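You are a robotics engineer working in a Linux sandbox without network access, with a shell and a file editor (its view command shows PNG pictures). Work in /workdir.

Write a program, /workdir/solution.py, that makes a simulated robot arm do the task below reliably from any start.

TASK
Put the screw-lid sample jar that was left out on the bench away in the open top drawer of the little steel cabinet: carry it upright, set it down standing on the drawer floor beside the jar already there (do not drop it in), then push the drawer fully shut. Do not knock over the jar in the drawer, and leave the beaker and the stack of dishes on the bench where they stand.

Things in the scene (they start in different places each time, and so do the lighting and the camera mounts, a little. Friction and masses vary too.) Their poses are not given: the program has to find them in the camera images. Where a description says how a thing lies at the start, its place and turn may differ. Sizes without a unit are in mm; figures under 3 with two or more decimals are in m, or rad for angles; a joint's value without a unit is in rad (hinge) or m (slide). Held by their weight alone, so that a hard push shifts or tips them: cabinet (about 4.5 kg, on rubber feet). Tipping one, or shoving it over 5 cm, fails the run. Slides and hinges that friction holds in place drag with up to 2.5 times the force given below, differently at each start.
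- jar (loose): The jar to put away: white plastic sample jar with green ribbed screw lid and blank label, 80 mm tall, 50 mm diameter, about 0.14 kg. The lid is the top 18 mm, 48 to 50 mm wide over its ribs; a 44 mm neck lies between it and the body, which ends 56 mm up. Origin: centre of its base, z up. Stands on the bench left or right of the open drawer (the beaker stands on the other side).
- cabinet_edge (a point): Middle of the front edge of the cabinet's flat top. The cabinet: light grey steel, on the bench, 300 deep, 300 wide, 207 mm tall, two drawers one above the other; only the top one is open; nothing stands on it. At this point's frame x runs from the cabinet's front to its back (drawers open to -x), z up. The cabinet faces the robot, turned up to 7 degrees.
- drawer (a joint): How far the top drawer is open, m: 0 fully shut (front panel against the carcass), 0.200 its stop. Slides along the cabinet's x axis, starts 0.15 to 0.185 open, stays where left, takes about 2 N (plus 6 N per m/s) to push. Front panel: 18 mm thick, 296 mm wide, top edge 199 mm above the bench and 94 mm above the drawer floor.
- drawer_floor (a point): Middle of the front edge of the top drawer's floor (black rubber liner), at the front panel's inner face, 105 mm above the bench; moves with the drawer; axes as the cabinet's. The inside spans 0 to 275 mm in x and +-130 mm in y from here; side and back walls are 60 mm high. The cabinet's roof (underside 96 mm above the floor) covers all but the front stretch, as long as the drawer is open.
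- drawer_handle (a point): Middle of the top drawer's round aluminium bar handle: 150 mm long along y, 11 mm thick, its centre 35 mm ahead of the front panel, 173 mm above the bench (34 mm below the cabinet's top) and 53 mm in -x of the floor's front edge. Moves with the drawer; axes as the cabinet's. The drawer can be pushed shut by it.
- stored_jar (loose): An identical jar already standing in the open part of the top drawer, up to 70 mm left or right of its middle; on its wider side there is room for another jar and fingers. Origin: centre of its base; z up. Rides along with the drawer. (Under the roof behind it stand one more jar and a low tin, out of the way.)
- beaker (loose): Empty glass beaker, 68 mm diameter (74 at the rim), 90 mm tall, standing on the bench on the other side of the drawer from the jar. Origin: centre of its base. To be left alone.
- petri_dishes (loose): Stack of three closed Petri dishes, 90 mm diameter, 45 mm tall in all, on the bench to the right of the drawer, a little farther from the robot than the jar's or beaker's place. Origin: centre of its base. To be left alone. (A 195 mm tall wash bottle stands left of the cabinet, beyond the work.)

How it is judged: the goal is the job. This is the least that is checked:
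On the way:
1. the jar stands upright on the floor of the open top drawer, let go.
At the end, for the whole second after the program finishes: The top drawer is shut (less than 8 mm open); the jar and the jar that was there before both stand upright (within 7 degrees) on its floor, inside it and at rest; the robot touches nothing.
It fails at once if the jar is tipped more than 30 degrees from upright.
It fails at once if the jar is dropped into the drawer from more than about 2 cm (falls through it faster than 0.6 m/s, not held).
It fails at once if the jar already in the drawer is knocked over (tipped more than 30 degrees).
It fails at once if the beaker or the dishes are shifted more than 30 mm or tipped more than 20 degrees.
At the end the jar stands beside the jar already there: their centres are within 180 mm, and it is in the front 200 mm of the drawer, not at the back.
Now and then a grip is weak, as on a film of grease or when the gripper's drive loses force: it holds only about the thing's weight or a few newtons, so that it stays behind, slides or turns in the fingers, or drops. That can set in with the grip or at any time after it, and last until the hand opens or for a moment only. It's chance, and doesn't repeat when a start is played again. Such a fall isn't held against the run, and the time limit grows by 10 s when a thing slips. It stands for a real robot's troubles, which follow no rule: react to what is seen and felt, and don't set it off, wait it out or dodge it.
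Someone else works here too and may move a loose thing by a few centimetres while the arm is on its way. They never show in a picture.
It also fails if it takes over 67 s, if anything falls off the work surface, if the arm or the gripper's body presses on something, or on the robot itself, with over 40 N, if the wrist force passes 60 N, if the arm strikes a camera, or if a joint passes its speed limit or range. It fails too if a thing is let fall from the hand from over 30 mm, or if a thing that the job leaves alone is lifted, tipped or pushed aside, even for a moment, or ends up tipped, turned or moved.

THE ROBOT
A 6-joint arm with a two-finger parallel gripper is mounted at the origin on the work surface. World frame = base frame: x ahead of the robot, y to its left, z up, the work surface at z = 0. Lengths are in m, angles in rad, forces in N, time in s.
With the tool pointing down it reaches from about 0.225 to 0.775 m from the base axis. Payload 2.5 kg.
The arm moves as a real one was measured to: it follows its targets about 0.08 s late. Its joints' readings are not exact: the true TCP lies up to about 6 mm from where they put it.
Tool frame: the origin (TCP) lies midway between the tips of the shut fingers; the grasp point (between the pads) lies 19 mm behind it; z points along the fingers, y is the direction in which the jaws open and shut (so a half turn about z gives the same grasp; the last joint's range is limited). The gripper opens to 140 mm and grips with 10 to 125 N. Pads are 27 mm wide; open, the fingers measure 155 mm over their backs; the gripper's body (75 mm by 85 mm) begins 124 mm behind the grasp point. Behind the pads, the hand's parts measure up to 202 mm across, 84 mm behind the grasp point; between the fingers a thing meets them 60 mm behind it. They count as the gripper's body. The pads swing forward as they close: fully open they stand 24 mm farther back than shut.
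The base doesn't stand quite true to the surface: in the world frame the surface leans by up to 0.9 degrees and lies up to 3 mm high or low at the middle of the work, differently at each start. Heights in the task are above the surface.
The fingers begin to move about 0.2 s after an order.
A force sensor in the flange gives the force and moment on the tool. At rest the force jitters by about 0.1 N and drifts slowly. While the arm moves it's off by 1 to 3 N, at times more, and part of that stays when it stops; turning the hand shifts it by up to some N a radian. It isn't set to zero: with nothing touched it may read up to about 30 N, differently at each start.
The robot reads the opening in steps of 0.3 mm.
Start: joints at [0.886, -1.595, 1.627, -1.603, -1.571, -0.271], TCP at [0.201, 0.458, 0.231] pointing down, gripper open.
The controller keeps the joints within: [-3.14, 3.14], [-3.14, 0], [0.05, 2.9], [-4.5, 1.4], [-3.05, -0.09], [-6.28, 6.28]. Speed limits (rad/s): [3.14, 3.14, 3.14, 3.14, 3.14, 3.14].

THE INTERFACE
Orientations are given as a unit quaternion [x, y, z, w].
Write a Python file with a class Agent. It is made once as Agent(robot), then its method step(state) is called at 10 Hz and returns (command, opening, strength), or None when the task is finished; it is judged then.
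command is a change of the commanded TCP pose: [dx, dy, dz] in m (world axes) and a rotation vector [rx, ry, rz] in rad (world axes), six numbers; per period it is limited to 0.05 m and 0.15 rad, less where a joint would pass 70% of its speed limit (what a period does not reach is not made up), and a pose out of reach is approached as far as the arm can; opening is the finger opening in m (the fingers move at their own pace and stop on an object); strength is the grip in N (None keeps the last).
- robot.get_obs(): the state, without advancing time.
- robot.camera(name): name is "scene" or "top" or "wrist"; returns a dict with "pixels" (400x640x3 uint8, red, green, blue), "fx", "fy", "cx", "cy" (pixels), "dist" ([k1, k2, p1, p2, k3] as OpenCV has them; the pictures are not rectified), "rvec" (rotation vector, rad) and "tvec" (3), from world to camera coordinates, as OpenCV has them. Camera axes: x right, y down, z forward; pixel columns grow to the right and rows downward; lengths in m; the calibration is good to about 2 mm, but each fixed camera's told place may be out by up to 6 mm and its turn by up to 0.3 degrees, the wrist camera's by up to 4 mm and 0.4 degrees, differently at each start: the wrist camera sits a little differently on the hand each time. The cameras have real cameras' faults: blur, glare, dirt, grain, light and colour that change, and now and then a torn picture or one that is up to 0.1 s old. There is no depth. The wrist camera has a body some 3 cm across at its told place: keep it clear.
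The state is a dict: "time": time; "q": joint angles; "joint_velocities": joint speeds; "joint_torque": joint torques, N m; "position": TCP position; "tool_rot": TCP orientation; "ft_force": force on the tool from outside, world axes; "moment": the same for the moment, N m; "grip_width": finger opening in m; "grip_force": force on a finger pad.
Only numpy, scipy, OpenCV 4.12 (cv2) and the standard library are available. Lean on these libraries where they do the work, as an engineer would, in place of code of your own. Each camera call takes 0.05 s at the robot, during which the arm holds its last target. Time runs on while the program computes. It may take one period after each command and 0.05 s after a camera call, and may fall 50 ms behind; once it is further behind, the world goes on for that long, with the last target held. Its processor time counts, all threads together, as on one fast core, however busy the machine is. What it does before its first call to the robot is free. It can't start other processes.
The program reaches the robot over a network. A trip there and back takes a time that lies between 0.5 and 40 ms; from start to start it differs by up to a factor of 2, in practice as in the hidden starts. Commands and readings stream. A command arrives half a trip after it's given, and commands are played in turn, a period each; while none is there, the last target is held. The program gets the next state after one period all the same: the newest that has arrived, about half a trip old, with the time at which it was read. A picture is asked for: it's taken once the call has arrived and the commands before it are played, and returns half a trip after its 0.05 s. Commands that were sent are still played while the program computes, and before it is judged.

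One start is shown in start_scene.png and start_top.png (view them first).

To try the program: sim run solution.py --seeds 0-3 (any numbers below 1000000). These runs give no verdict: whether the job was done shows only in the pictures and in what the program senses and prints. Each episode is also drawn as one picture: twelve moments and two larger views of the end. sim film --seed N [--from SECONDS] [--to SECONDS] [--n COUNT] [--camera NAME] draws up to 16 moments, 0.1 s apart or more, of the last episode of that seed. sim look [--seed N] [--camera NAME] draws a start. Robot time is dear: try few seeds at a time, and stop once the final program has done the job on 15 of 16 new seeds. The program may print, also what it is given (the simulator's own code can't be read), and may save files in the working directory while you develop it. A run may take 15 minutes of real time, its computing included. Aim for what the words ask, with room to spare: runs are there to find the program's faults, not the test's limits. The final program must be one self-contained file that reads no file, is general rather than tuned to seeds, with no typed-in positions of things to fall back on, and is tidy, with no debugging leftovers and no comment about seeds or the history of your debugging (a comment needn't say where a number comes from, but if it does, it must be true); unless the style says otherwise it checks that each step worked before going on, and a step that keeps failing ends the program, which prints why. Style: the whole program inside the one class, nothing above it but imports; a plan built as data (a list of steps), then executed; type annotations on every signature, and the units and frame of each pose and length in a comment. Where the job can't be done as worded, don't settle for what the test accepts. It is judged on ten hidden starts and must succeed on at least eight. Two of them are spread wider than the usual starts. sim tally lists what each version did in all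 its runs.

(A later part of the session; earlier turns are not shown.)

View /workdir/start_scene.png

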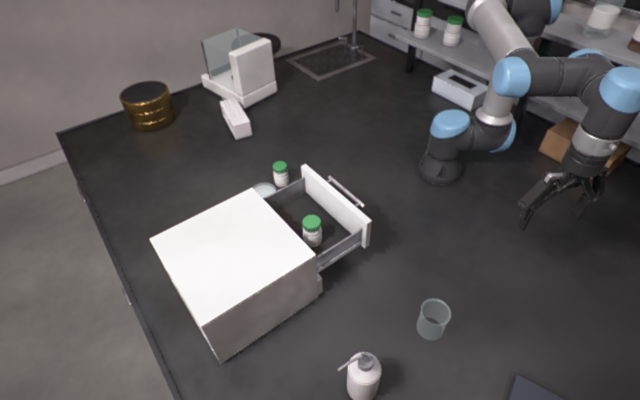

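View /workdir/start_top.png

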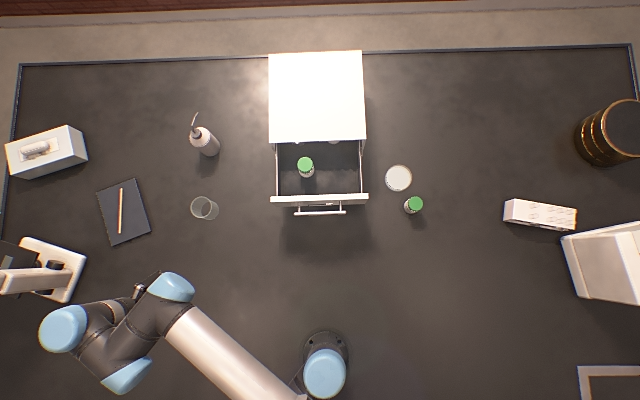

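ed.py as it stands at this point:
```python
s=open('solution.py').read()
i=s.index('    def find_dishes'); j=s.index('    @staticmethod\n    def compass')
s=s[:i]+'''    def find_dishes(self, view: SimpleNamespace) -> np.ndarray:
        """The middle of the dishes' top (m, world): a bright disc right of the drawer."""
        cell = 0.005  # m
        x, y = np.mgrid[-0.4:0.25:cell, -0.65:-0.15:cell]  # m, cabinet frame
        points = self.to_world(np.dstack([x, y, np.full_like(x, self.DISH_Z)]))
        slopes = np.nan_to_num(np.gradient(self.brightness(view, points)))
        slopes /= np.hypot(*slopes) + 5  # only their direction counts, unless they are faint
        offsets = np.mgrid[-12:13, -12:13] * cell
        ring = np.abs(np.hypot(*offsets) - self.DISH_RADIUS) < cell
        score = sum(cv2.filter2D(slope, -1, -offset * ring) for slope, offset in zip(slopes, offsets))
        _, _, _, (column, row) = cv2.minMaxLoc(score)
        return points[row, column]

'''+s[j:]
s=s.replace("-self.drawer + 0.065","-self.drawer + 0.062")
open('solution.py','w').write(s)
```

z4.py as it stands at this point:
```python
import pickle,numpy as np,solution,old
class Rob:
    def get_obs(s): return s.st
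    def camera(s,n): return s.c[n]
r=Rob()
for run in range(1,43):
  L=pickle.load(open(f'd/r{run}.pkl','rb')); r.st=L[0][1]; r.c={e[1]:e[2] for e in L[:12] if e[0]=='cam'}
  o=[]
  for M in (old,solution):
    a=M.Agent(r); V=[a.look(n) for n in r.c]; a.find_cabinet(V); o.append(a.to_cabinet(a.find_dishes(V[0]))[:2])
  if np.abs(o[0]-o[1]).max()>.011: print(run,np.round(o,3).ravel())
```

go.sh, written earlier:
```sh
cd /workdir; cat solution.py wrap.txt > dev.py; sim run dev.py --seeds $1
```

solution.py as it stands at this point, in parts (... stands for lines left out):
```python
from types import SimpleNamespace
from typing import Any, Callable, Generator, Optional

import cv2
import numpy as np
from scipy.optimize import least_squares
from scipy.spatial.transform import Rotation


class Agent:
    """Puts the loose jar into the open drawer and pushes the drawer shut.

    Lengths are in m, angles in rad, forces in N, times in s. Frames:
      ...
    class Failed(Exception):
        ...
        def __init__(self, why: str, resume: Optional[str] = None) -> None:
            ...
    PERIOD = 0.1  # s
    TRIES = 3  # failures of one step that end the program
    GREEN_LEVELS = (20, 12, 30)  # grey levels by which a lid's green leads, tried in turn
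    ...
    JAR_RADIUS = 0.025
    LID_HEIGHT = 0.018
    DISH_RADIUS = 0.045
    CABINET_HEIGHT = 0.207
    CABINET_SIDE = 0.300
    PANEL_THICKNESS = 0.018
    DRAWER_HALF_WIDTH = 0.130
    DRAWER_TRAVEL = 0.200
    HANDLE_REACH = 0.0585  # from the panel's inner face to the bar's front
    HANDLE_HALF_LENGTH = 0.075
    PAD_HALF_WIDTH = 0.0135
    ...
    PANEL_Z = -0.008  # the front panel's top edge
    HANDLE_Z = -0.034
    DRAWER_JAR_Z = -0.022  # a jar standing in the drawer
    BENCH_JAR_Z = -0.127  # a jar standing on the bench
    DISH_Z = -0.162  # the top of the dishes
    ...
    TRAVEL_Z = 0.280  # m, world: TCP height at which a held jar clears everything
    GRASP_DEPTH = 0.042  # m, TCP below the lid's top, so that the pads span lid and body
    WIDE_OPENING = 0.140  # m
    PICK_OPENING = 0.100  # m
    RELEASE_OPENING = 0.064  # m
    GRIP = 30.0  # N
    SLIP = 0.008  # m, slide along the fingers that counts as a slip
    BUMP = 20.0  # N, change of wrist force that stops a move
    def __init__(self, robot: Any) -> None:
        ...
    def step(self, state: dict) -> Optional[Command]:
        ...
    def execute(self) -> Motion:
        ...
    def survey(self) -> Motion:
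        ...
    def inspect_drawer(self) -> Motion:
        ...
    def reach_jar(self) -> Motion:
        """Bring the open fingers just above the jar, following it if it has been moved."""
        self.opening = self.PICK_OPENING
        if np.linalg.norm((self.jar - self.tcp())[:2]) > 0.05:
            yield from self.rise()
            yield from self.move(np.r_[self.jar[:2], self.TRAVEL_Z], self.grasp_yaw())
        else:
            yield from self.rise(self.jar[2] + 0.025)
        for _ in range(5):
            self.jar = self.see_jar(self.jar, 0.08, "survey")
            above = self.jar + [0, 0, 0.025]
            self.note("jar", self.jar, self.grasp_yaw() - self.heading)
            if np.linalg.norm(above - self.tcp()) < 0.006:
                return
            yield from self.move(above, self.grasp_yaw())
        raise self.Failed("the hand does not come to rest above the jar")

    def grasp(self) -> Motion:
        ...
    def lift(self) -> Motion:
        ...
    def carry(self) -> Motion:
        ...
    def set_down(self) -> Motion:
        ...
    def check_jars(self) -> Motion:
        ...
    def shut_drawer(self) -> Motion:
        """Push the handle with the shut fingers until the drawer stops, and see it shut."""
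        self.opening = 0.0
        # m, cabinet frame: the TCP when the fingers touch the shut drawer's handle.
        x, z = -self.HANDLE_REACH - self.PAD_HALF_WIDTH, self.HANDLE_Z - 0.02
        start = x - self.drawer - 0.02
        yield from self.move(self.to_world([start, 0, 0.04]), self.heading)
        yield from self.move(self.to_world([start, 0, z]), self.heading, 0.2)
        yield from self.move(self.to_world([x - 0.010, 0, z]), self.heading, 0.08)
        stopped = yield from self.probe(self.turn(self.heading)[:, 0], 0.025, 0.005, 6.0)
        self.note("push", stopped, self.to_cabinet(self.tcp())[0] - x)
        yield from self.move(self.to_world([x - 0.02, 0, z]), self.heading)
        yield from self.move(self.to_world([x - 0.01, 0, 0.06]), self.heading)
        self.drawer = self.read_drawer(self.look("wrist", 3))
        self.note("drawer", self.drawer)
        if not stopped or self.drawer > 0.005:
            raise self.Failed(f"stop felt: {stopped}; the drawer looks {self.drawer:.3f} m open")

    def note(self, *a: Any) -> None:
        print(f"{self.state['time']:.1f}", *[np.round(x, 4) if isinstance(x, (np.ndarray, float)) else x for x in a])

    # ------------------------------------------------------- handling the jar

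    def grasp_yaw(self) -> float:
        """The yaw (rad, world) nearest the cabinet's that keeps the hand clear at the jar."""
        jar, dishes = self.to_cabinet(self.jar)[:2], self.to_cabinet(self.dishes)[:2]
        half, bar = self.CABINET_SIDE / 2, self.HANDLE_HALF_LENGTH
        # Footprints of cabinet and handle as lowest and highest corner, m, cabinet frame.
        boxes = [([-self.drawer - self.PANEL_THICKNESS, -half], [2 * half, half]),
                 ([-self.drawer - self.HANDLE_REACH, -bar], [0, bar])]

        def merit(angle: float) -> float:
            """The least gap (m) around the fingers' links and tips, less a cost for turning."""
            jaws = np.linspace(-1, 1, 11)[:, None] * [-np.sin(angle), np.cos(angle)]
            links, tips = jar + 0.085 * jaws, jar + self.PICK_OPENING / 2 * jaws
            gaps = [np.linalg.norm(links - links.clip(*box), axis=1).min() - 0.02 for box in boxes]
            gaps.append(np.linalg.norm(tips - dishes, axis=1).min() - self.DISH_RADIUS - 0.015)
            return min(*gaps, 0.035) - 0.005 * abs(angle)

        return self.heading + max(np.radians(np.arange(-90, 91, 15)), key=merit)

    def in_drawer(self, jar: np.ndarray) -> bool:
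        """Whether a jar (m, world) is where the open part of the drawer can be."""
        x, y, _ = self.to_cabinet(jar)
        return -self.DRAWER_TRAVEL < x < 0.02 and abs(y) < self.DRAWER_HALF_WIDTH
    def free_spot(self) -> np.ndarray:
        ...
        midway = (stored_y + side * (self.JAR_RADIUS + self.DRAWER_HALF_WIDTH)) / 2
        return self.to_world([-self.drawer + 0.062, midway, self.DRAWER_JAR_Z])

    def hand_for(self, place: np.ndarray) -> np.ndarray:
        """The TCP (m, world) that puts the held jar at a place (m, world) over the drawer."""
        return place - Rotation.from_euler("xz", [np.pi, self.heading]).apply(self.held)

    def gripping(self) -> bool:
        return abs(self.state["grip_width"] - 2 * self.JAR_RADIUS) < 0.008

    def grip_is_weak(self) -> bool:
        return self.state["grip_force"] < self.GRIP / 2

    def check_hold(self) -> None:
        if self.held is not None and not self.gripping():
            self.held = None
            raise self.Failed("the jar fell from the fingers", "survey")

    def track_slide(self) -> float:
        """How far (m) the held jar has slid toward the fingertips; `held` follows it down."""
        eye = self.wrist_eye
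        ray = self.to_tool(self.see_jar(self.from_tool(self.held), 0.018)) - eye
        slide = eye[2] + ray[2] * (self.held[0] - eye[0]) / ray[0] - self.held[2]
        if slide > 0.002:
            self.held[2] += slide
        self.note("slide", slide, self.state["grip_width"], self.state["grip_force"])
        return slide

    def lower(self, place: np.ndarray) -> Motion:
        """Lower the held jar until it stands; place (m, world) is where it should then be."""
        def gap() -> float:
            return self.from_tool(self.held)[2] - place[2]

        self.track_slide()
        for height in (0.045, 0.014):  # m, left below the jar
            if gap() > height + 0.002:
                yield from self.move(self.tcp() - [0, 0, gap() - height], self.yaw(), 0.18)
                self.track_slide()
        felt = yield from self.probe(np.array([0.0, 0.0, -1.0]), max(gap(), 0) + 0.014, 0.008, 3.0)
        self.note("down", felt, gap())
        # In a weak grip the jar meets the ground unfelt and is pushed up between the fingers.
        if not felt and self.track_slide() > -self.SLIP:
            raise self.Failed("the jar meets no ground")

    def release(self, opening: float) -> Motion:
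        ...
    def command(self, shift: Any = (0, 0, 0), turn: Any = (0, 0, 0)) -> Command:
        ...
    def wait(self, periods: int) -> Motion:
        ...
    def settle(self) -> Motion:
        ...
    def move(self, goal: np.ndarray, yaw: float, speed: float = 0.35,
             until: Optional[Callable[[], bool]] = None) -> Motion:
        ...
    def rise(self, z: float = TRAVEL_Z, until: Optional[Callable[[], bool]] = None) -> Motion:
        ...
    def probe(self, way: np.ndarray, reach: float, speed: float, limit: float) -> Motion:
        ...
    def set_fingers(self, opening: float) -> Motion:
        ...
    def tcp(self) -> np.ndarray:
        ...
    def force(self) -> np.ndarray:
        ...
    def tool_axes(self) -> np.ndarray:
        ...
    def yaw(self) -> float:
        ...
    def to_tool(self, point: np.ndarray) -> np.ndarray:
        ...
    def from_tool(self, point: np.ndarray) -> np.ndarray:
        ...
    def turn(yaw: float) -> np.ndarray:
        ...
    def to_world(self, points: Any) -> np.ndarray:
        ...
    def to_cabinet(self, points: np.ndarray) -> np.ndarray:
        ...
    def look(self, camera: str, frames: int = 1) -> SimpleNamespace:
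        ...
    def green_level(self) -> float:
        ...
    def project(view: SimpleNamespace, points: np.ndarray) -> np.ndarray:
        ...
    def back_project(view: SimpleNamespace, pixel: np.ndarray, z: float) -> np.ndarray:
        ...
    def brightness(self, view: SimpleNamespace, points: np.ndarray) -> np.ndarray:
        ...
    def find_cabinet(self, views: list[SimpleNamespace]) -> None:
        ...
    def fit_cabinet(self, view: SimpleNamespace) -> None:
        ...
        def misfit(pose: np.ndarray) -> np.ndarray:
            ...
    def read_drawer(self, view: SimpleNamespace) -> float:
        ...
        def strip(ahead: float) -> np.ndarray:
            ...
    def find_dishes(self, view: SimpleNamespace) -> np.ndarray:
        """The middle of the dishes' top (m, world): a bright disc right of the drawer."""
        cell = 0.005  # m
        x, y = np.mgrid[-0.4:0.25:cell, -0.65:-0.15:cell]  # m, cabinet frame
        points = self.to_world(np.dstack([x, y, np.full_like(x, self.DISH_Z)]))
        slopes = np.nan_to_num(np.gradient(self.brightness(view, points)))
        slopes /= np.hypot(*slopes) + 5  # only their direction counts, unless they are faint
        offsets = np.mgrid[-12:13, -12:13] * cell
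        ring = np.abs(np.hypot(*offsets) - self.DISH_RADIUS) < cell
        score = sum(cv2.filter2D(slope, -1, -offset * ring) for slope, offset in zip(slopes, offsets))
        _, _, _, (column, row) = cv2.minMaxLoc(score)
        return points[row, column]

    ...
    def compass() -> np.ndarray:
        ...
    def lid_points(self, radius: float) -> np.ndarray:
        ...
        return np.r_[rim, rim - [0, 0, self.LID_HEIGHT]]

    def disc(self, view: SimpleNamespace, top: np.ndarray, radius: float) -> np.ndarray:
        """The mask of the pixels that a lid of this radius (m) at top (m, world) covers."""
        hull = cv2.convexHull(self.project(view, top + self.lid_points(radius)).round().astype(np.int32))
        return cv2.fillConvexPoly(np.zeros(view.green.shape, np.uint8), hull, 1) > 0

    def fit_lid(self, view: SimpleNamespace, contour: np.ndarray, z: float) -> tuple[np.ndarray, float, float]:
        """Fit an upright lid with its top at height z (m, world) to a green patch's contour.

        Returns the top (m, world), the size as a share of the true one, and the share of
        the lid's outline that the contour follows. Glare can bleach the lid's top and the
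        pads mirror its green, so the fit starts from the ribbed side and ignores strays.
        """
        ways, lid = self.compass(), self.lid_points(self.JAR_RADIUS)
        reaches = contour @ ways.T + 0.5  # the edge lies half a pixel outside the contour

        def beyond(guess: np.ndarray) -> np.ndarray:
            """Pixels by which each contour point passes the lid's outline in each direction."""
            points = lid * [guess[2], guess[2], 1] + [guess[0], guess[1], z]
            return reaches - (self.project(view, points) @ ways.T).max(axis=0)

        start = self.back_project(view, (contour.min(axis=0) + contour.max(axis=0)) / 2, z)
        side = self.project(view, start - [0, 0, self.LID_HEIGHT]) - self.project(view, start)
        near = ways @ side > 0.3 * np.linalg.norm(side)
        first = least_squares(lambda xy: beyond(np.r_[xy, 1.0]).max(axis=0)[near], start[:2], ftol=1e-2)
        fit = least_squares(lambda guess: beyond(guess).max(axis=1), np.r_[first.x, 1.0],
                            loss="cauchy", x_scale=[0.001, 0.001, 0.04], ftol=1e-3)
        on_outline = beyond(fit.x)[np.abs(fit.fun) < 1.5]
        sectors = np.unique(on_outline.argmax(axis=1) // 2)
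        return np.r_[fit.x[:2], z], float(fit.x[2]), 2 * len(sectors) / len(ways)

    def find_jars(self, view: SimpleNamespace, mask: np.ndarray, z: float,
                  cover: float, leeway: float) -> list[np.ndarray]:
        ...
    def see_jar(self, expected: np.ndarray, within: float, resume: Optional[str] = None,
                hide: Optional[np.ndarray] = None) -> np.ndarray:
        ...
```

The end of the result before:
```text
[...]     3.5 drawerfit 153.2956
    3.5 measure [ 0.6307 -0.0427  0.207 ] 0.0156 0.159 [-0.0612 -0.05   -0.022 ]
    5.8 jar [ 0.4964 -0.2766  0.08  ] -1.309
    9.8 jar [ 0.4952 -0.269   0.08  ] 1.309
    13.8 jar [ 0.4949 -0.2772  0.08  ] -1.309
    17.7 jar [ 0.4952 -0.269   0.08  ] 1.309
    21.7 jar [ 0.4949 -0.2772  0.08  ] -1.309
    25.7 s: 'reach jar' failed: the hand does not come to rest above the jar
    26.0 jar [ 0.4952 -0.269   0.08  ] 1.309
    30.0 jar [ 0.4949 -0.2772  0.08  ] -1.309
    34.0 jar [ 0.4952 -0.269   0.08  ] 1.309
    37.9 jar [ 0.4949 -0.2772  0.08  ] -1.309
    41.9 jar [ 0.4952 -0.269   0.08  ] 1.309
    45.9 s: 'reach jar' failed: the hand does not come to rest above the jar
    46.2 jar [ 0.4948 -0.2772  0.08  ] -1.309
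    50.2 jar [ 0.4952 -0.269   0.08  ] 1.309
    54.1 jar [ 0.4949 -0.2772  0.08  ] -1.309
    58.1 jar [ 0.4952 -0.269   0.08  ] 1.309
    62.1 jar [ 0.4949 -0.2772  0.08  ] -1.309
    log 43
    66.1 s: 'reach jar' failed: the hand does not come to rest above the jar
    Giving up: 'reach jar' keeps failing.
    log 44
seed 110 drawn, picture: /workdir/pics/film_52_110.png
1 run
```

```bash
cd /workdir; cat > ed.py <<'E'
s=open('solution.py').read()
def rep(a,b):
    global s
    assert s.count(a)==1,(s.count(a),a); s=s.replace(a,b)
rep('''    def grasp_yaw(self) -> float:
        """The yaw (rad, world) nearest the cabinet's that keeps the hand clear at the jar."""''','''    def grasp_yaw(self, span: float) -> float:
        """The yaw (rad, world) that keeps the hand clear at the jar, within span (rad) of now."""''')
rep('''def merit(angle: float) -> float:''','''def merit(change: float) -> float:''')
rep('''            jaws = np.linspace(-1, 1, 11)''','''            angle = self.yaw() + change - self.heading
            jaws = np.linspace(-1, 1, 11)''')
rep("0.005 * abs(angle)","0.008 * abs(change)")
rep("return self.heading + max(np.radians(np.arange(-90, 91, 15)), key=merit)","return self.yaw() + max(np.linspace(-span, span, 13), key=merit)")
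rep("self.TRAVEL_Z], self.grasp_yaw())","self.TRAVEL_Z], self.grasp_yaw(np.pi / 2))")
rep("self.move(above, self.grasp_yaw())","self.move(above, self.grasp_yaw(0.5))")
rep("self.grasp_yaw() - self.heading","self.yaw() - self.heading")
i=s.index('        slopes = np.nan_to_num'); j=s.index('        _, _, _, (column, row) = cv2.minMaxLoc(score)\n        return points')
s=s[:i]+'''        along_x, along_y = np.nan_to_num(np.gradient(self.brightness(view, points)))
        slope = along_x + 1j * along_y
        rows, columns = np.mgrid[-12:13, -12:13] * cell
        outward = rows + 1j * columns
        ring = np.abs(np.abs(outward) - self.DISH_RADIUS) < cell
        # Each edge on the ring votes if it grows brighter toward the middle; faint ones count less.
        weight = np.abs(slope) / (np.abs(slope) + 3)
        score = sum(correlate(weight * np.exp(1j * k * np.angle(slope)),
                              ring * np.exp(1j * k * np.angle(-outward)), "same").real for k in (1, 2, 3))
'''+s[j:]
rep("from scipy.spatial","from scipy.signal import correlate\nfrom scipy.spatial")
open('solution.py','w').write(s)
E
python3 ed.py; python3 z4.py; sh go.sh 110 | grep -v "   lid\|cabfit"
```

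```text
10 [-0.22  -0.545 -0.095 -0.195]
42 [-0.175 -0.555 -0.095 -0.19 ]
seed 110: ran (30.37 s, 0.07 s of it while the program computed)
  peaks (forces smoothed over 0.04 s; joint_speed as a share of its limit): {'wrist_N': 13.36, 'joint_speed': 0.47}
  printed:
    0.1 survey [ 0.62  -0.045  0.207] 0.0 [(np.float32(35.270966), array([ 0.48147594, -0.27022272,  0.08      ]))] [ 0.03  -0.26  -0.162]
    3.5 drawerfit 153.7574
    3.5 measure [ 0.6307 -0.0427  0.207 ] 0.0156 0.159 [-0.0612 -0.05   -0.022 ]
    5.8 jar [ 0.4963 -0.2765  0.08  ] 1.293
    7.1 jar [ 0.4947 -0.277   0.08  ] 1.2934
    8.3 jar [-0.0002 -0.0005 -0.042 ]
    9.0 held [-0.0002 -0.0008 -0.0416] 0.0481 30.2177
    9.5 slide 0.0003 0.0481 29.8754
    10.9 slide 0.0007 0.0481 29.8944
    13.1 stored [-0.0616 -0.0513 -0.022 ]
    13.1 slide 0.0019 0.0481 29.862
    14.2 slide 0.0018 0.0481 29.8722
    14.9 slide 0.0017 0.0481 29.8788
    16.9 down True 0.0026
    18.5 placed [-0.0974  0.0507 -0.022 ] [-0.0612 -0.0513 -0.022 ]
    27.2 push True 0.0018
    28.9 drawerfit 167.722
    28.9 drawer 0.0005
    28.9 s: the jar is put away and the drawer is shut.
    log 45
seed 110 drawn, picture: /workdir/pics/film_53_110.png
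1 run
```

```bash
cd /workdir; cp solution.py noted.py; cat > ed.py <<'E'
import re
s=open('solution.py').read()
def rep(a,b):
    global s
    assert s.count(a)==1,(s.count(a),a); s=s.replace(a,b)
s=re.sub(r'    def note\(.*\n.*\n\n','',s)
s=re.sub(r' *self\.note\(.*\n','',s)
rep('''        first = least_squares(lambda xy: beyond(np.r_[xy, 1.0]).max(axis=0)[near], start[:2], ftol=1e-2)
        fit = least_squares(lambda guess: beyond(guess).max(axis=1), np.r_[first.x, 1.0],
                            loss="cauchy", x_scale=[0.001, 0.001, 0.04], ftol=1e-3)
''','''
        def side_misfit(xy: np.ndarray) -> np.ndarray:
            return beyond(np.r_[xy, 1.0]).max(axis=0)[near]

        def contour_misfit(guess: np.ndarray) -> np.ndarray:
            return beyond(guess).max(axis=1)

        first = least_squares(side_misfit, start[:2], ftol=1e-2)
        fit = least_squares(contour_misfit, np.r_[first.x, 1.0], loss="cauchy",
                            x_scale=[0.001, 0.001, 0.04], ftol=1e-3)
''')
rep('''"""Pixels by which each contour point passes the lid's outline in each direction."""''','''"""Pixels by which each contour point passes the lid's outline in each direction.

            guess is x, y (m, world) and the size as a share of the true one.
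            """''')
rep("        eye = self.wrist_eye\n","        eye = self.wrist_eye  # m, tool\n")
rep("above = self.jar + [0, 0, 0.025]","above = self.jar + [0, 0, 0.025]  # m, world")
rep("start = x - self.drawer - 0.02","start = x - self.drawer - 0.02  # m, cabinet frame: just clear of the open drawer's handle")
rep('''        def gap() -> float:
''','''
        def gap() -> float:
            """The height (m, world) left below the jar."""
''')
rep("(0.045, 0.014):  # m, left below the jar","(0.045, 0.014):  # m, gaps at which the jar is looked at again")
rep("    def check_hold(self) -> None:\n",'    def check_hold(self) -> None:\n        """Fail if the fingers no longer stand a jar\'s width apart while one should be held."""\n')
rep("    def gripping(self) -> bool:\n",'    def gripping(self) -> bool:\n        """Whether the fingers stand a jar\'s width apart (m)."""\n')
rep("self.track_slide() > -self.SLIP:","self.track_slide() > -self.SLIP:")
open('solution.py','w').write(s)
E
python3 ed.py; awk 'length>112{print FILENAME": "FNR}' solution.py; sed -n 1,330p solution.py
```

```text
solution.py: 527
from types import SimpleNamespace
from typing import Any, Callable, Generator, Optional

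import cv2
import numpy as np
from scipy.optimize import least_squares
from scipy.signal import correlate
from scipy.spatial.transform import Rotation


class Agent:
    """Puts the loose jar into the open drawer and pushes the drawer shut.

    Lengths are in m, angles in rad, forces in N, times in s. Frames:
      world    the robot's base frame, z up, the bench near z = 0
      cabinet  origin at the middle of the top's front edge, x to the back, z up
      tool     origin at the TCP, z along the fingers, y along the jaws' travel
    The hand points down; its yaw is the world heading of tool x, the camera's side.
    A jar's position is that of the middle of its lid's top.
    """

    Command = tuple[np.ndarray, float, float]
    Motion = Generator[Command, None, Any]

    class Failed(Exception):
        """A step did not work; the plan goes on from step `resume`, or else repeats it."""

        def __init__(self, why: str, resume: Optional[str] = None) -> None:
            super().__init__(why)
            self.resume = resume

    PERIOD = 0.1  # s
    TRIES = 3  # failures of one step that end the program
    GREEN_LEVELS = (20, 12, 30)  # grey levels by which a lid's green leads, tried in turn

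    # Sizes, m.
    JAR_RADIUS = 0.025
    LID_HEIGHT = 0.018
    DISH_RADIUS = 0.045
    CABINET_HEIGHT = 0.207
    CABINET_SIDE = 0.300
    PANEL_THICKNESS = 0.018
    DRAWER_HALF_WIDTH = 0.130
    DRAWER_TRAVEL = 0.200
    HANDLE_REACH = 0.0585  # from the panel's inner face to the bar's front
    HANDLE_HALF_LENGTH = 0.075
    PAD_HALF_WIDTH = 0.0135

    # Heights, m, cabinet frame.
    PANEL_Z = -0.008  # the front panel's top edge
    HANDLE_Z = -0.034
    DRAWER_JAR_Z = -0.022  # a jar standing in the drawer
    BENCH_JAR_Z = -0.127  # a jar standing on the bench
    DISH_Z = -0.162  # the top of the dishes

    # How the hand works.
    TRAVEL_Z = 0.280  # m, world: TCP height at which a held jar clears everything
    GRASP_DEPTH = 0.042  # m, TCP below the lid's top, so that the pads span lid and body
    WIDE_OPENING = 0.140  # m
    PICK_OPENING = 0.100  # m
    RELEASE_OPENING = 0.064  # m
    GRIP = 30.0  # N
    SLIP = 0.008  # m, slide along the fingers that counts as a slip
    BUMP = 20.0  # N, change of wrist force that stops a move

    def __init__(self, robot: Any) -> None:
        self.robot = robot
        self.state: dict = robot.get_obs()
        self.home = self.tcp()  # m, world: here the arm hides no work from the fixed cameras
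        self.opening = self.WIDE_OPENING  # m, the ordered finger opening
        self.origin = np.zeros(3)  # m, world: the cabinet frame's origin
        self.heading = 0.0  # rad, world: the cabinet frame's yaw
        self.drawer = 0.0  # m, how far the drawer is open
        self.jar: Optional[np.ndarray] = None  # m, world: the jar to put away, if seen
        self.stored = np.zeros(3)  # m, world: the jar already in the drawer
        self.dishes = np.zeros(3)  # m, world: the middle of the stack's top
        self.wrist_eye = np.zeros(3)  # m, tool: the wrist camera
        self.held: Optional[np.ndarray] = None  # m, tool: the jar, while in the fingers
        self.plan: list[tuple[str, Callable[[], Agent.Motion]]] = [
            ("survey", self.survey),
            ("inspect drawer", self.inspect_drawer),
            ("reach jar", self.reach_jar),
            ("grasp", self.grasp),
            ("lift", self.lift),
            ("carry", self.carry),
            ("set down", self.set_down),
            ("check jars", self.check_jars),
            ("shut drawer", self.shut_drawer),
        ]
        self.failures = {name: 0 for name, _ in self.plan}
        self.run = self.execute()

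    def step(self, state: dict) -> Optional[Command]:
        self.state = state
        return next(self.run, None)

    def execute(self) -> Motion:
        """Run the plan in order; a step may return the name of the one to follow it."""
        names = [name for name, _ in self.plan]
        index = 0
        while index < len(self.plan):
            name, action = self.plan[index]
            try:
                self.check_hold()
                following = yield from action()
                index = names.index(following) if following else index + 1
            except self.Failed as failure:
                self.failures[name] += 1
                print(f"{self.state['time']:.1f} s: '{name}' failed: {failure}")
                if self.failures[name] >= self.TRIES:
                    print(f"Giving up: '{name}' keeps failing.")
                    return
                index = names.index(failure.resume or name)
                yield from self.wait(3)
        print(f"{self.state['time']:.1f} s: the jar is put away and the drawer is shut.")

    # ------------------------------------------------------------------ steps

    def survey(self) -> Motion:
        """Find the cabinet, the dishes and the jar on the bench with the fixed cameras."""
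        if np.linalg.norm((self.tcp() - self.home)[:2]) > 0.01:
            yield from self.rise()
            yield from self.move(np.r_[self.home[:2], self.TRAVEL_Z], self.yaw())
        yield from self.wait(1)
        top, scene = self.look("top", 3), self.look("scene", 3)
        self.find_cabinet([top, scene])
        self.dishes = self.find_dishes(top)
        found = []  # greenness, and position (m, world)
        for view in (top, scene):
            for jar in self.find_jars(view, view.green > self.green_level(), self.BENCH_JAR_Z, 0.6, 0.3):
                pixel = self.project(view, jar)
                as_stored = self.back_project(view, pixel, self.origin[2] + self.DRAWER_JAR_Z)
                if jar[0] > 0 and 0.2 < np.hypot(*jar[:2]) < 0.8 and not self.in_drawer(as_stored):
                    found.append((cv2.getRectSubPix(view.green, (5, 5), tuple(pixel)).mean(), jar))
        self.jar = max(found, key=lambda entry: entry[0])[1] if found else None

    def inspect_drawer(self) -> Motion:
        """Measure the cabinet, the drawer and the jars in it with the wrist camera."""
        self.opening = self.WIDE_OPENING
        # m, cabinet frame: each new try looks from another place, since glare moves with the eye.
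        y = (0.0, 0.05, -0.05)[self.failures["inspect drawer"] % 3]
        yield from self.move(self.to_world([-0.10, y, 0.11]), self.heading)
        view = self.look("wrist", 3)
        self.wrist_eye = self.to_tool(view.eye)
        self.fit_cabinet(view)
        self.drawer = self.read_drawer(view)
        jars = self.find_jars(view, view.green > self.green_level(), self.DRAWER_JAR_Z, 0.3, 0.2)
        jars = [jar for jar in jars if self.in_drawer(jar)]
        if not jars:
            raise self.Failed("no upright jar is seen in the drawer")
        self.stored = jars[0]
        if self.jar is not None:
            self.jar[2] = self.origin[2] + self.BENCH_JAR_Z
            return None
        if len(jars) < 2:
            raise self.Failed("the jar to put away is not seen standing anywhere", "survey")
        return "shut drawer"  # the jar slipped into the drawer and stands there

    def reach_jar(self) -> Motion:
        """Bring the open fingers just above the jar, following it if it has been moved."""
        self.opening = self.PICK_OPENING
        if np.linalg.norm((self.jar - self.tcp())[:2]) > 0.05:
            yield from self.rise()
            yield from self.move(np.r_[self.jar[:2], self.TRAVEL_Z], self.grasp_yaw(np.pi / 2))
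        else:
            yield from self.rise(self.jar[2] + 0.025)
        for _ in range(5):
            self.jar = self.see_jar(self.jar, 0.08, "survey")
            above = self.jar + [0, 0, 0.025]  # m, world
            if np.linalg.norm(above - self.tcp()) < 0.006:
                return
            yield from self.move(above, self.grasp_yaw(0.5))
        raise self.Failed("the hand does not come to rest above the jar")

    def grasp(self) -> Motion:
        """Lower the fingers around the jar and close them."""
        try:
            yield from self.move(self.jar - [0, 0, self.GRASP_DEPTH], self.yaw(), 0.12)
            self.jar = self.see_jar(self.jar, 0.008)
            yield from self.set_fingers(0.0)
            if not self.gripping():
                raise self.Failed(f"the fingers stopped at {self.state['grip_width']:.3f} m")
            self.held = self.to_tool(self.see_jar(self.jar, 0.012))
        except self.Failed as failure:
            yield from self.release(self.PICK_OPENING)
            raise self.Failed(str(failure), "reach jar") from failure

    def lift(self) -> Motion:
        """Raise the jar, a little at first; if the grip fails, put it back for a new one."""
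        for z in (self.jar[2] - self.GRASP_DEPTH + 0.018, self.TRAVEL_Z):  # m, world
            yield from self.rise(z, until=self.grip_is_weak)
            if self.track_slide() > self.SLIP or self.grip_is_weak():
                yield from self.lower(self.jar)
                yield from self.release(self.PICK_OPENING)
                raise self.Failed("the grip did not hold", "reach jar")

    def carry(self) -> Motion:
        """Bring the jar above the free place in the drawer."""
        yield from self.rise()
        for _ in range(3):
            yield from self.move(np.r_[self.hand_for(self.free_spot())[:2], self.TRAVEL_Z], self.heading)
            self.stored = self.see_jar(self.stored, 0.06, hide=self.from_tool(self.held))
            if np.linalg.norm((self.hand_for(self.free_spot()) - self.tcp())[:2]) < 0.004:
                return
        raise self.Failed("the hand does not come to rest above the free place")

    def set_down(self) -> Motion:
        """Stand the jar on the drawer's floor and let go."""
        self.jar = self.free_spot()
        yield from self.lower(self.jar)
        yield from self.release(self.RELEASE_OPENING)

    def check_jars(self) -> Motion:
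        """See from above that both jars stand in the drawer."""
        yield from self.rise()
        self.jar = self.see_jar(self.jar, 0.025, "survey")
        self.stored = self.see_jar(self.stored, 0.025, "survey")

    def shut_drawer(self) -> Motion:
        """Push the handle with the shut fingers until the drawer stops, and see it shut."""
        self.opening = 0.0
        # m, cabinet frame: the TCP when the fingers touch the shut drawer's handle.
        x, z = -self.HANDLE_REACH - self.PAD_HALF_WIDTH, self.HANDLE_Z - 0.02
        start = x - self.drawer - 0.02  # m, cabinet frame: just clear of the open drawer's handle
        yield from self.move(self.to_world([start, 0, 0.04]), self.heading)
        yield from self.move(self.to_world([start, 0, z]), self.heading, 0.2)
        yield from self.move(self.to_world([x - 0.010, 0, z]), self.heading, 0.08)
        stopped = yield from self.probe(self.turn(self.heading)[:, 0], 0.025, 0.005, 6.0)
        yield from self.move(self.to_world([x - 0.02, 0, z]), self.heading)
        yield from self.move(self.to_world([x - 0.01, 0, 0.06]), self.heading)
        self.drawer = self.read_drawer(self.look("wrist", 3))
        if not stopped or self.drawer > 0.005:
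            raise self.Failed(f"stop felt: {stopped}; the drawer looks {self.drawer:.3f} m open")

    # ------------------------------------------------------- handling the jar

    def grasp_yaw(self, span: float) -> float:
        """The yaw (rad, world) that keeps the hand clear at the jar, within span (rad) of now."""
        jar, dishes = self.to_cabinet(self.jar)[:2], self.to_cabinet(self.dishes)[:2]
        half, bar = self.CABINET_SIDE / 2, self.HANDLE_HALF_LENGTH
        # Footprints of cabinet and handle as lowest and highest corner, m, cabinet frame.
        boxes = [([-self.drawer - self.PANEL_THICKNESS, -half], [2 * half, half]),
                 ([-self.drawer - self.HANDLE_REACH, -bar], [0, bar])]

        def merit(change: float) -> float:
            """The least gap (m) around the fingers' links and tips, less a cost for turning."""
            angle = self.yaw() + change - self.heading
            jaws = np.linspace(-1, 1, 11)[:, None] * [-np.sin(angle), np.cos(angle)]
            links, tips = jar + 0.085 * jaws, jar + self.PICK_OPENING / 2 * jaws
            gaps = [np.linalg.norm(links - links.clip(*box), axis=1).min() - 0.02 for box in boxes]
            gaps.append(np.linalg.norm(tips - dishes, axis=1).min() - self.DISH_RADIUS - 0.015)
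            return min(*gaps, 0.035) - 0.008 * abs(change)

        return self.yaw() + max(np.linspace(-span, span, 13), key=merit)

    def in_drawer(self, jar: np.ndarray) -> bool:
        """Whether a jar (m, world) is where the open part of the drawer can be."""
        x, y, _ = self.to_cabinet(jar)
        return -self.DRAWER_TRAVEL < x < 0.02 and abs(y) < self.DRAWER_HALF_WIDTH

    def free_spot(self) -> np.ndarray:
        """Where the jar is to stand (m, world): midway in the stored jar's wider side."""
        stored_y = self.to_cabinet(self.stored)[1]
        side = -1.0 if stored_y > 0 else 1.0
        if abs(stored_y) < 0.005:  # either side will do: keep to the one the hand is on
            side = np.copysign(1.0, self.to_cabinet(self.tcp())[1])
        midway = (stored_y + side * (self.JAR_RADIUS + self.DRAWER_HALF_WIDTH)) / 2
        return self.to_world([-self.drawer + 0.062, midway, self.DRAWER_JAR_Z])

    def hand_for(self, place: np.ndarray) -> np.ndarray:
        """The TCP (m, world) that puts the held jar at a place (m, world) over the drawer."""
        return place - Rotation.from_euler("xz", [np.pi, self.heading]).apply(self.held)

    def gripping(self) -> bool:
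        """Whether the fingers stand a jar's width apart (m)."""
        return abs(self.state["grip_width"] - 2 * self.JAR_RADIUS) < 0.008

    def grip_is_weak(self) -> bool:
        return self.state["grip_force"] < self.GRIP / 2

    def check_hold(self) -> None:
        """Fail if the fingers no longer stand a jar's width apart while one should be held."""
        if self.held is not None and not self.gripping():
            self.held = None
            raise self.Failed("the jar fell from the fingers", "survey")

    def track_slide(self) -> float:
        """How far (m) the held jar has slid toward the fingertips; `held` follows it down."""
        eye = self.wrist_eye  # m, tool
        ray = self.to_tool(self.see_jar(self.from_tool(self.held), 0.018)) - eye
        slide = eye[2] + ray[2] * (self.held[0] - eye[0]) / ray[0] - self.held[2]
        if slide > 0.002:
            self.held[2] += slide
        return slide

    def lower(self, place: np.ndarray) -> Motion:
        """Lower the held jar until it stands; place (m, world) is where it should then be."""

        def gap() -> float:
            """The height (m, world) left below the jar."""
            return self.from_tool(self.held)[2] - place[2]

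        self.track_slide()
        for height in (0.045, 0.014):  # m, gaps at which the jar is looked at again
            if gap() > height + 0.002:
                yield from self.move(self.tcp() - [0, 0, gap() - height], self.yaw(), 0.18)
                self.track_slide()
        felt = yield from self.probe(np.array([0.0, 0.0, -1.0]), max(gap(), 0) + 0.014, 0.008, 3.0)
        # In a weak grip the jar meets the ground unfelt and is pushed up between the fingers.
        if not felt and self.track_slide() > -self.SLIP:
            raise self.Failed("the jar meets no ground")

    def release(self, opening: float) -> Motion:
        """Let go by opening the fingers to the given width (m)."""
        self.held = None
        yield from self.set_fingers(opening)

    # ----------------------------------------------------------------- motion

    def command(self, shift: Any = (0, 0, 0), turn: Any = (0, 0, 0)) -> Command:
        """One period's order: a shift (m, world) and a rotation vector (rad, world)."""
        return np.r_[shift, turn].astype(float), self.opening, self.GRIP

    def wait(self, periods: int) -> Motion:
        for _ in range(periods):
            yield self.command()

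    def settle(self) -> Motion:
        """Wait until the arm is at rest, and check that a held jar is still there."""
        yield from self.wait(2)
```

```bash
cd /workdir; cat > ed.py <<'E'
s=open('solution.py').read()
def rep(a,b):
    global s
    assert s.count(a)==1,(s.count(a),a); s=s.replace(a,b)
rep("key=lambda entry: entry[0]","key=itemgetter(0)")
s="from operator import itemgetter\n"+s
rep("self.see_jar(self.jar, 0.012)","self.see_jar(self.jar, 0.015)")
rep("    Command = tuple[np.ndarray, float, float]\n","    Command = tuple[np.ndarray, float, float]  # pose change (m, rad, world), opening (m), grip (N)\n")
rep('''        score = sum(correlate(weight * np.exp(1j * k * np.angle(slope)),
                              ring * np.exp(1j * k * np.angle(-outward)), "same").real for k in (1, 2, 3))
''','''        score = sum(correlate(weight * np.exp(1j * k * np.angle(slope)),
                              ring * np.exp(1j * k * np.angle(-outward)), "same").real
                    for k in (1, 2, 3))
''')
rep("    def fit_lid(self, view: SimpleNamespace, contour: np.ndarray, z: float) -> tuple[np.ndarray, float, float]:","    def fit_lid(self, view: SimpleNamespace, contour: np.ndarray,\n                z: float) -> tuple[np.ndarray, float, float]:")
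open('solution.py','w').write(s)
E
python3 ed.py; sed -n '330,$p' solution.py; sim run solution.py --seeds 200-207
```

```text
        """Wait until the arm is at rest, and check that a held jar is still there."""
        yield from self.wait(2)
        for _ in range(8):
            if np.abs(self.state["joint_velocities"]).max() < 0.01:
                break
            yield self.command()
        self.check_hold()

    def move(self, goal: np.ndarray, yaw: float, speed: float = 0.35,
             until: Optional[Callable[[], bool]] = None) -> Motion:
        """Go straight to a TCP position (m, world) and yaw (rad, world) at up to speed (m/s).

        Stops early on a bump, on losing a held jar, or once `until` holds.
        """
        shift = goal - self.tcp()
        aim = Rotation.from_euler("xz", [np.pi, yaw])
        turn = (aim * Rotation.from_quat(self.state["tool_rot"]).inv()).as_rotvec()
        length = np.linalg.norm(shift)
        duration = max(np.pi / 2 * length / speed, 2.2 * np.sqrt(length), 1.4 * np.linalg.norm(turn), 0.2)
        phase = np.linspace(0, np.pi, int(np.ceil(duration / self.PERIOD)) + 1)
        rest = self.force()
        for share in np.diff(-np.cos(phase)) / 2:
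            if (self.held is not None and not self.gripping()) or (until and until()):
                break
            yield self.command(shift * share, turn * share)
            if np.linalg.norm(self.force() - rest) > self.BUMP:
                yield self.command(-2 * shift * share)
                yield from self.settle()
                raise self.Failed("the hand met something on its way")
        yield from self.settle()

    def rise(self, z: float = TRAVEL_Z, until: Optional[Callable[[], bool]] = None) -> Motion:
        """Go straight up to a TCP height (m, world), unless already there."""
        if self.tcp()[2] < z - 0.005:
            yield from self.move(np.r_[self.tcp()[:2], z], self.yaw(), until=until)

    def probe(self, way: np.ndarray, reach: float, speed: float, limit: float) -> Motion:
        """Creep (m/s) along a unit vector (world) for reach (m); True once limit (N) resists."""
        stride = way * speed * self.PERIOD
        rest, felt = self.force(), False
        for _ in range(round(reach / (speed * self.PERIOD))):
            yield self.command(stride)
            self.check_hold()
            if (rest - self.force()) @ way > limit:
                felt = True
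                yield self.command(-1.5 * stride)
                break
        yield from self.settle()
        return felt

    def set_fingers(self, opening: float) -> Motion:
        """Order a finger opening (m) and wait until the fingers have stopped."""
        self.opening = opening
        yield from self.wait(4)
        for _ in range(20):
            before = self.state["grip_width"]
            yield self.command()
            if abs(self.state["grip_width"] - before) < 0.0005:
                return

    # ----------------------------------------------------------------- frames

    def tcp(self) -> np.ndarray:
        """The TCP, m, world."""
        return np.array(self.state["position"])

    def force(self) -> np.ndarray:
        """The wrist force with its unknown offset, N, world."""
        return np.array(self.state["ft_force"])

    def tool_axes(self) -> np.ndarray:
        """The rotation matrix from the tool frame to the world frame."""
        return Rotation.from_quat(self.state["tool_rot"]).as_matrix()

    def yaw(self) -> float:
        """The hand's yaw, rad, world."""
        axes = self.tool_axes()
        return float(np.arctan2(axes[1, 0], axes[0, 0]))

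    def to_tool(self, point: np.ndarray) -> np.ndarray:
        """A point (m) from the world frame to the tool frame."""
        return (point - self.tcp()) @ self.tool_axes()

    def from_tool(self, point: np.ndarray) -> np.ndarray:
        """A point (m) from the tool frame to the world frame."""
        return self.tcp() + self.tool_axes() @ point

    @staticmethod
    def turn(yaw: float) -> np.ndarray:
        """The rotation matrix of a yaw (rad) about z."""
        return Rotation.from_euler("z", yaw).as_matrix()

    def to_world(self, points: Any) -> np.ndarray:
        """Points (m) from the cabinet frame to the world frame."""
        return np.asarray(points) @ self.turn(self.heading).T + self.origin

    def to_cabinet(self, points: np.ndarray) -> np.ndarray:
        """Points (m) from the world frame to the cabinet frame."""
        return (points - self.origin) @ self.turn(self.heading)

    # ----------------------------------------------------------------- vision

    def look(self, camera: str, frames: int = 1) -> SimpleNamespace:
        """An undistorted view: grey levels, greenness, projection matrix, eye (m, world)."""
        shots = [self.robot.camera(camera) for _ in range(frames)]
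        shot = shots[-1]
        lens = np.array([[shot["fx"], 0, shot["cx"]], [0, shot["fy"], shot["cy"]], [0, 0, 1]])
        pixels = np.median([s["pixels"] for s in shots], axis=0) if frames > 1 else shot["pixels"]
        pixels = cv2.undistort(pixels.astype(np.float32), lens, np.asarray(shot["dist"]))
        red, green, blue = cv2.split(cv2.GaussianBlur(pixels, (0, 0), 0.8))
        axes = Rotation.from_rotvec(shot["rvec"]).as_matrix()
        return SimpleNamespace(
            grey=(red + green + blue) / 3,
            green=green - np.maximum(red, blue),
            matrix=lens @ np.c_[axes, shot["tvec"]],
            eye=-axes.T @ shot["tvec"],
        )

    def green_level(self) -> float:
        """The greenness that marks a lid; each failure moves on to the next level."""
        return self.GREEN_LEVELS[sum(self.failures.values()) % len(self.GREEN_LEVELS)]

    @staticmethod
    def project(view: SimpleNamespace, points: np.ndarray) -> np.ndarray:
        """The pixels of points (m, world)."""
        rays = points @ view.matrix[:, :3].T + view.matrix[:, 3]
        return rays[..., :2] / rays[..., 2:]

    @staticmethod
    def back_project(view: SimpleNamespace, pixel: np.ndarray, z: float) -> np.ndarray:
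        """The point (m, world) that a pixel shows at height z (m, world)."""
        ray = np.linalg.solve(view.matrix[:, :3], np.r_[pixel, 1.0])
        return view.eye + ray * (z - view.eye[2]) / ray[2]

    def brightness(self, view: SimpleNamespace, points: np.ndarray) -> np.ndarray:
        """Grey levels at a 2-D array of points (m, world); NaN outside the picture."""
        pixels = self.project(view, points).astype(np.float32)
        return cv2.remap(view.grey, pixels, None, cv2.INTER_LINEAR, borderValue=np.nan)

    def find_cabinet(self, views: list[SimpleNamespace]) -> None:
        """Search the bench ahead of the robot for the cabinet's bright square top."""
        cell = 0.005  # m
        n = round(self.CABINET_SIDE / cell)
        x, y = np.mgrid[0.25:1.2:cell, -0.6:0.6:cell]  # m, world turned by the yaw tried
        grid = np.dstack([x, y, np.full_like(x, self.CABINET_HEIGHT)])
        best = -np.inf
        for yaw in np.radians(np.arange(-16, 17, 2)):
            points = grid @ self.turn(yaw).T
            score = 0.0
            for view in views:
                plan = self.brightness(view, points)
                along_x, along_y = np.nan_to_num(np.clip(np.gradient(plan), -20, 20))
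                ends = cv2.blur(along_x, (n, 1), anchor=(0, 0))
                sides = cv2.blur(along_y, (1, n), anchor=(0, 0))
                inside = cv2.blur(np.nan_to_num(plan), (n, n), anchor=(0, 0))
                score += (ends[:-n, :-n] - ends[n:, :-n] + sides[:-n, :-n] - sides[:-n, n:]
                          + 0.2 * inside[:-n, :-n])
            _, peak, _, (column, row) = cv2.minMaxLoc(score)
            if peak > best:
                best, self.origin, self.heading = peak, points[row, column + n // 2], yaw

    def fit_cabinet(self, view: SimpleNamespace) -> None:
        """Refine the cabinet's pose on the front and side edges of its top."""
        # Rows: a point on the outline (m) and its outward normal, cabinet frame.
        outline = np.array(
            [[0, y, 0, -1, 0, 0] for y in np.linspace(-0.12, 0.12, 25)]
            + [[x, side * self.CABINET_SIDE / 2, 0, 0, side, 0]
               for x in np.linspace(0.015, 0.115, 21) for side in (-1, 1)])
        points, normals = outline[:, :3], outline[:, 3:]
        offsets = np.arange(-0.03, 0.03, 0.0005)  # m, along the normals
        scans = self.to_world(points[:, None] + normals[:, None] * offsets[:, None])
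        grey = self.brightness(view, scans)
        fall = grey[:, :-6] - grey[:, 6:]
        good = np.isfinite(fall).all(axis=1) & (fall.max(axis=1) > 15)
        points, normals = points[good], normals[good]
        if (normals[:, 0] < 0).sum() < 10 or (normals[:, 1] != 0).sum() < 6:
            raise self.Failed("the cabinet's outline is not seen")
        rays = scans[good, fall[good].argmax(axis=1) + 3] - view.eye

        def misfit(pose: np.ndarray) -> np.ndarray:
            """Gaps (m) to the outline and to the nominal height; pose is x, y, z (m), yaw (rad), world."""
            seen = view.eye + rays * (pose[2] - view.eye[2]) / rays[:, 2:]
            gaps = (((seen - pose[:3]) @ self.turn(pose[3]) - points) * normals).sum(axis=1)
            return np.r_[gaps, 0.5 * (pose[2] - self.CABINET_HEIGHT)]

        fit = least_squares(misfit, np.r_[self.origin, self.heading], loss="soft_l1", f_scale=0.001)
        if np.median(np.abs(fit.fun)) > 0.003:
            raise self.Failed("the outline seen does not fit the cabinet")
        self.origin, self.heading = fit.x[:3], float(fit.x[3])

    def read_drawer(self, view: SimpleNamespace) -> float:
        """How far the drawer is open (m), from its panel's outer top edge beside the handle."""
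        openings = np.arange(-0.008, self.DRAWER_TRAVEL + 0.01, 0.0005)
        beside = np.linspace(0.085, 0.12, 8)
        x, y = np.meshgrid(-openings, np.r_[-beside, beside], indexing="ij")  # m, cabinet frame

        def strip(ahead: float) -> np.ndarray:
            """Grey levels this far (m) ahead of the panel's inner face, for each opening."""
            return self.brightness(view, self.to_world(np.dstack([x - ahead, y, np.full_like(x, self.PANEL_Z)])))

        edge = strip(self.PANEL_THICKNESS - 0.002) - strip(self.PANEL_THICKNESS + 0.002)
        contrast = np.nan_to_num(edge).mean(axis=1)
        if contrast.max() < 15:
            raise self.Failed("the drawer's front is not seen")
        return float(openings[contrast.argmax()])

    def find_dishes(self, view: SimpleNamespace) -> np.ndarray:
        """The middle of the dishes' top (m, world): a bright disc right of the drawer."""
        cell = 0.005  # m
        x, y = np.mgrid[-0.4:0.25:cell, -0.65:-0.15:cell]  # m, cabinet frame
        points = self.to_world(np.dstack([x, y, np.full_like(x, self.DISH_Z)]))
        along_x, along_y = np.nan_to_num(np.gradient(self.brightness(view, points)))
        slope = along_x + 1j * along_y
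        rows, columns = np.mgrid[-12:13, -12:13] * cell
        outward = rows + 1j * columns
        ring = np.abs(np.abs(outward) - self.DISH_RADIUS) < cell
        # Each edge on the ring votes if it grows brighter toward the middle; faint ones count less.
        weight = np.abs(slope) / (np.abs(slope) + 3)
        score = sum(correlate(weight * np.exp(1j * k * np.angle(slope)),
                              ring * np.exp(1j * k * np.angle(-outward)), "same").real
                    for k in (1, 2, 3))
        _, _, _, (column, row) = cv2.minMaxLoc(score)
        return points[row, column]

    @staticmethod
    def compass() -> np.ndarray:
        """Unit vectors all round a plane."""
        angles = np.linspace(0, 2 * np.pi, 36, endpoint=False)
        return np.c_[np.cos(angles), np.sin(angles)]

    def lid_points(self, radius: float) -> np.ndarray:
        """The two rims of a lid of this radius (m), as offsets (m, world) from its top."""
        rim = np.pad(self.compass() * radius, ((0, 0), (0, 1)))
        return np.r_[rim, rim - [0, 0, self.LID_HEIGHT]]

    def disc(self, view: SimpleNamespace, top: np.ndarray, radius: float) -> np.ndarray:
        """The mask of the pixels that a lid of this radius (m) at top (m, world) covers."""
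        hull = cv2.convexHull(self.project(view, top + self.lid_points(radius)).round().astype(np.int32))
        return cv2.fillConvexPoly(np.zeros(view.green.shape, np.uint8), hull, 1) > 0

    def fit_lid(self, view: SimpleNamespace, contour: np.ndarray,
                z: float) -> tuple[np.ndarray, float, float]:
        """Fit an upright lid with its top at height z (m, world) to a green patch's contour.

        Returns the top (m, world), the size as a share of the true one, and the share of
        the lid's outline that the contour follows. Glare can bleach the lid's top and the
        pads mirror its green, so the fit starts from the ribbed side and ignores strays.
        """
        ways, lid = self.compass(), self.lid_points(self.JAR_RADIUS)
        reaches = contour @ ways.T + 0.5  # the edge lies half a pixel outside the contour

        def beyond(guess: np.ndarray) -> np.ndarray:
            """Pixels by which each contour point passes the lid's outline in each direction.

            guess is x, y (m, world) and the size as a share of the true one.
            """
            points = lid * [guess[2], guess[2], 1] + [guess[0], guess[1], z]
            return reaches - (self.project(view, points) @ ways.T).max(axis=0)

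        start = self.back_project(view, (contour.min(axis=0) + contour.max(axis=0)) / 2, z)
        side = self.project(view, start - [0, 0, self.LID_HEIGHT]) - self.project(view, start)
        near = ways @ side > 0.3 * np.linalg.norm(side)

        def side_misfit(xy: np.ndarray) -> np.ndarray:
            return beyond(np.r_[xy, 1.0]).max(axis=0)[near]

        def contour_misfit(guess: np.ndarray) -> np.ndarray:
            return beyond(guess).max(axis=1)

        first = least_squares(side_misfit, start[:2], ftol=1e-2)
        fit = least_squares(contour_misfit, np.r_[first.x, 1.0], loss="cauchy",
                            x_scale=[0.001, 0.001, 0.04], ftol=1e-3)
        on_outline = beyond(fit.x)[np.abs(fit.fun) < 1.5]
        sectors = np.unique(on_outline.argmax(axis=1) // 2)
        return np.r_[fit.x[:2], z], float(fit.x[2]), 2 * len(sectors) / len(ways)

    def find_jars(self, view: SimpleNamespace, mask: np.ndarray, z: float,
                  cover: float, leeway: float) -> list[np.ndarray]:
        """Upright jars (m, world) at height z (m, cabinet frame) among a mask's green patches.

        cover is the share of a lid's outline that has to be seen, leeway the share by
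        which its size may be off.
        """
        mask = cv2.morphologyEx(mask.astype(np.uint8), cv2.MORPH_CLOSE, np.ones((5, 5), np.uint8))
        contours, _ = cv2.findContours(mask, cv2.RETR_EXTERNAL, cv2.CHAIN_APPROX_NONE)
        jars = []
        for contour in sorted(contours, key=len, reverse=True)[:6]:
            if len(contour) > 25:
                top, size, seen = self.fit_lid(view, contour[:, 0].astype(float), self.origin[2] + z)
                if abs(size - 1) < leeway and seen >= cover:
                    jars.append(top)
        return jars

    def see_jar(self, expected: np.ndarray, within: float, resume: Optional[str] = None,
                hide: Optional[np.ndarray] = None) -> np.ndarray:
        """The jar (m, world) that the wrist camera sees within (m) of expected (m, world).

        hide (m, world) is another jar, to be ignored; resume is passed on if none is seen.
        """
        leeway = 0.2 if self.held is None else 0.3  # a jar that slides changes its apparent size
        for level in self.GREEN_LEVELS:
            view = self.look("wrist")
            mask = (view.green > level) & self.disc(view, expected, self.JAR_RADIUS + within + 0.003)
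            if hide is not None:
                mask &= ~self.disc(view, hide, self.JAR_RADIUS + 0.005)
            for jar in self.find_jars(view, mask, self.to_cabinet(expected)[2], 0.3, leeway):
                if np.linalg.norm(jar - expected) < within:
                    return jar
        raise self.Failed("no upright lid is seen where a jar should be", resume)
seed 200: ran (48.25 s, 0.07 s of it while the program computed)
  peaks (forces smoothed over 0.04 s; joint_speed as a share of its limit): {'wrist_N': 14.65, 'joint_speed': 0.25}
  printed:
    17.2 s: 'lift' failed: the grip did not hold
    23.4 s: 'lift' failed: the grip did not hold
    46.7 s: the jar is put away and the drawer is shut.
seed 201: ran (30.16 s, 0.06 s of it while the program computed)
  peaks (forces smoothed over 0.04 s; joint_speed as a share of its limit): {'wrist_N': 13.83, 'joint_speed': 0.27}
  printed:
    28.6 s: the jar is put away and the drawer is shut.
seed 202: ran (31.26 s, 0.06 s of it while the program computed)
  peaks (forces smoothed over 0.04 s; joint_speed as a share of its limit): {'wrist_N': 13.97, 'joint_speed': 0.26}
  printed:
    29.7 s: the jar is put away and the drawer is shut.
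seed 203: ran (29.55 s)
  peaks (forces smoothed over 0.04 s; joint_speed as a share of its limit): {'wrist_N': 11.99, 'joint_speed': 0.34}; upsets: ['jar was moved 23 mm at 6.0 s']
  printed:
    28.0 s: the jar is put away and the drawer is shut.
seed 204: ran (31.4 s, 0.06 s of it while the program computed)
  peaks (forces smoothed over 0.04 s; joint_speed as a share of its limit): {'wrist_N': 16.95, 'joint_speed': 0.28}
  printed:
    29.9 s: the jar is put away and the drawer is shut.
seed 205: ran (29.13 s, 0.05 s of it while the program computed)
  peaks (forces smoothed over 0.04 s; joint_speed as a share of its limit): {'wrist_N': 16.63, 'joint_speed': 0.41}; upsets: ['jar was moved 21 mm at 5.5 s']
  printed:
    27.6 s: the jar is put away and the drawer is shut.
seed 206: ran (30.01 s, 0.05 s of it while the program computed)
  peaks (forces smoothed over 0.04 s; joint_speed as a share of its limit): {'wrist_N': 17.19, 'joint_speed': 0.5}; upsets: ['jar was moved 22 mm at 5.7 s']
  printed:
    28.5 s: the jar is put away and the drawer is shut.
seed 207: ran (24.89 s, 0.17 s of it while the program computed)
  peaks (forces smoothed over 0.04 s; joint_speed as a share of its limit): {'wrist_N': 1.38, 'joint_speed': 0.25}; upsets: ['jar was moved 16 mm at 1.3 s']
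  printed:
    6.6 s: 'reach jar' failed: no upright lid is seen where a jar should be
    14.9 s: 'reach jar' failed: no upright lid is seen where a jar should be
    23.3 s: 'reach jar' failed: no upright lid is seen where a jar should be
    Giving up: 'reach jar' keeps failing.
seed 200 drawn, picture: /workdir/pics/film_61_200.png
seed 201 drawn, picture: /workdir/pics/film_61_201.png
seed 202 drawn, picture: /workdir/pics/film_61_202.png
seed 203 drawn, picture: /workdir/pics/film_61_203.png
seed 204 drawn, picture: /workdir/pics/film_61_204.png
seed 205 drawn, picture: /workdir/pics/film_61_205.png
seed 206 drawn, picture: /workdir/pics/film_61_206.png
seed 207 drawn, picture: /workdir/pics/film_61_207.png
8 run
```

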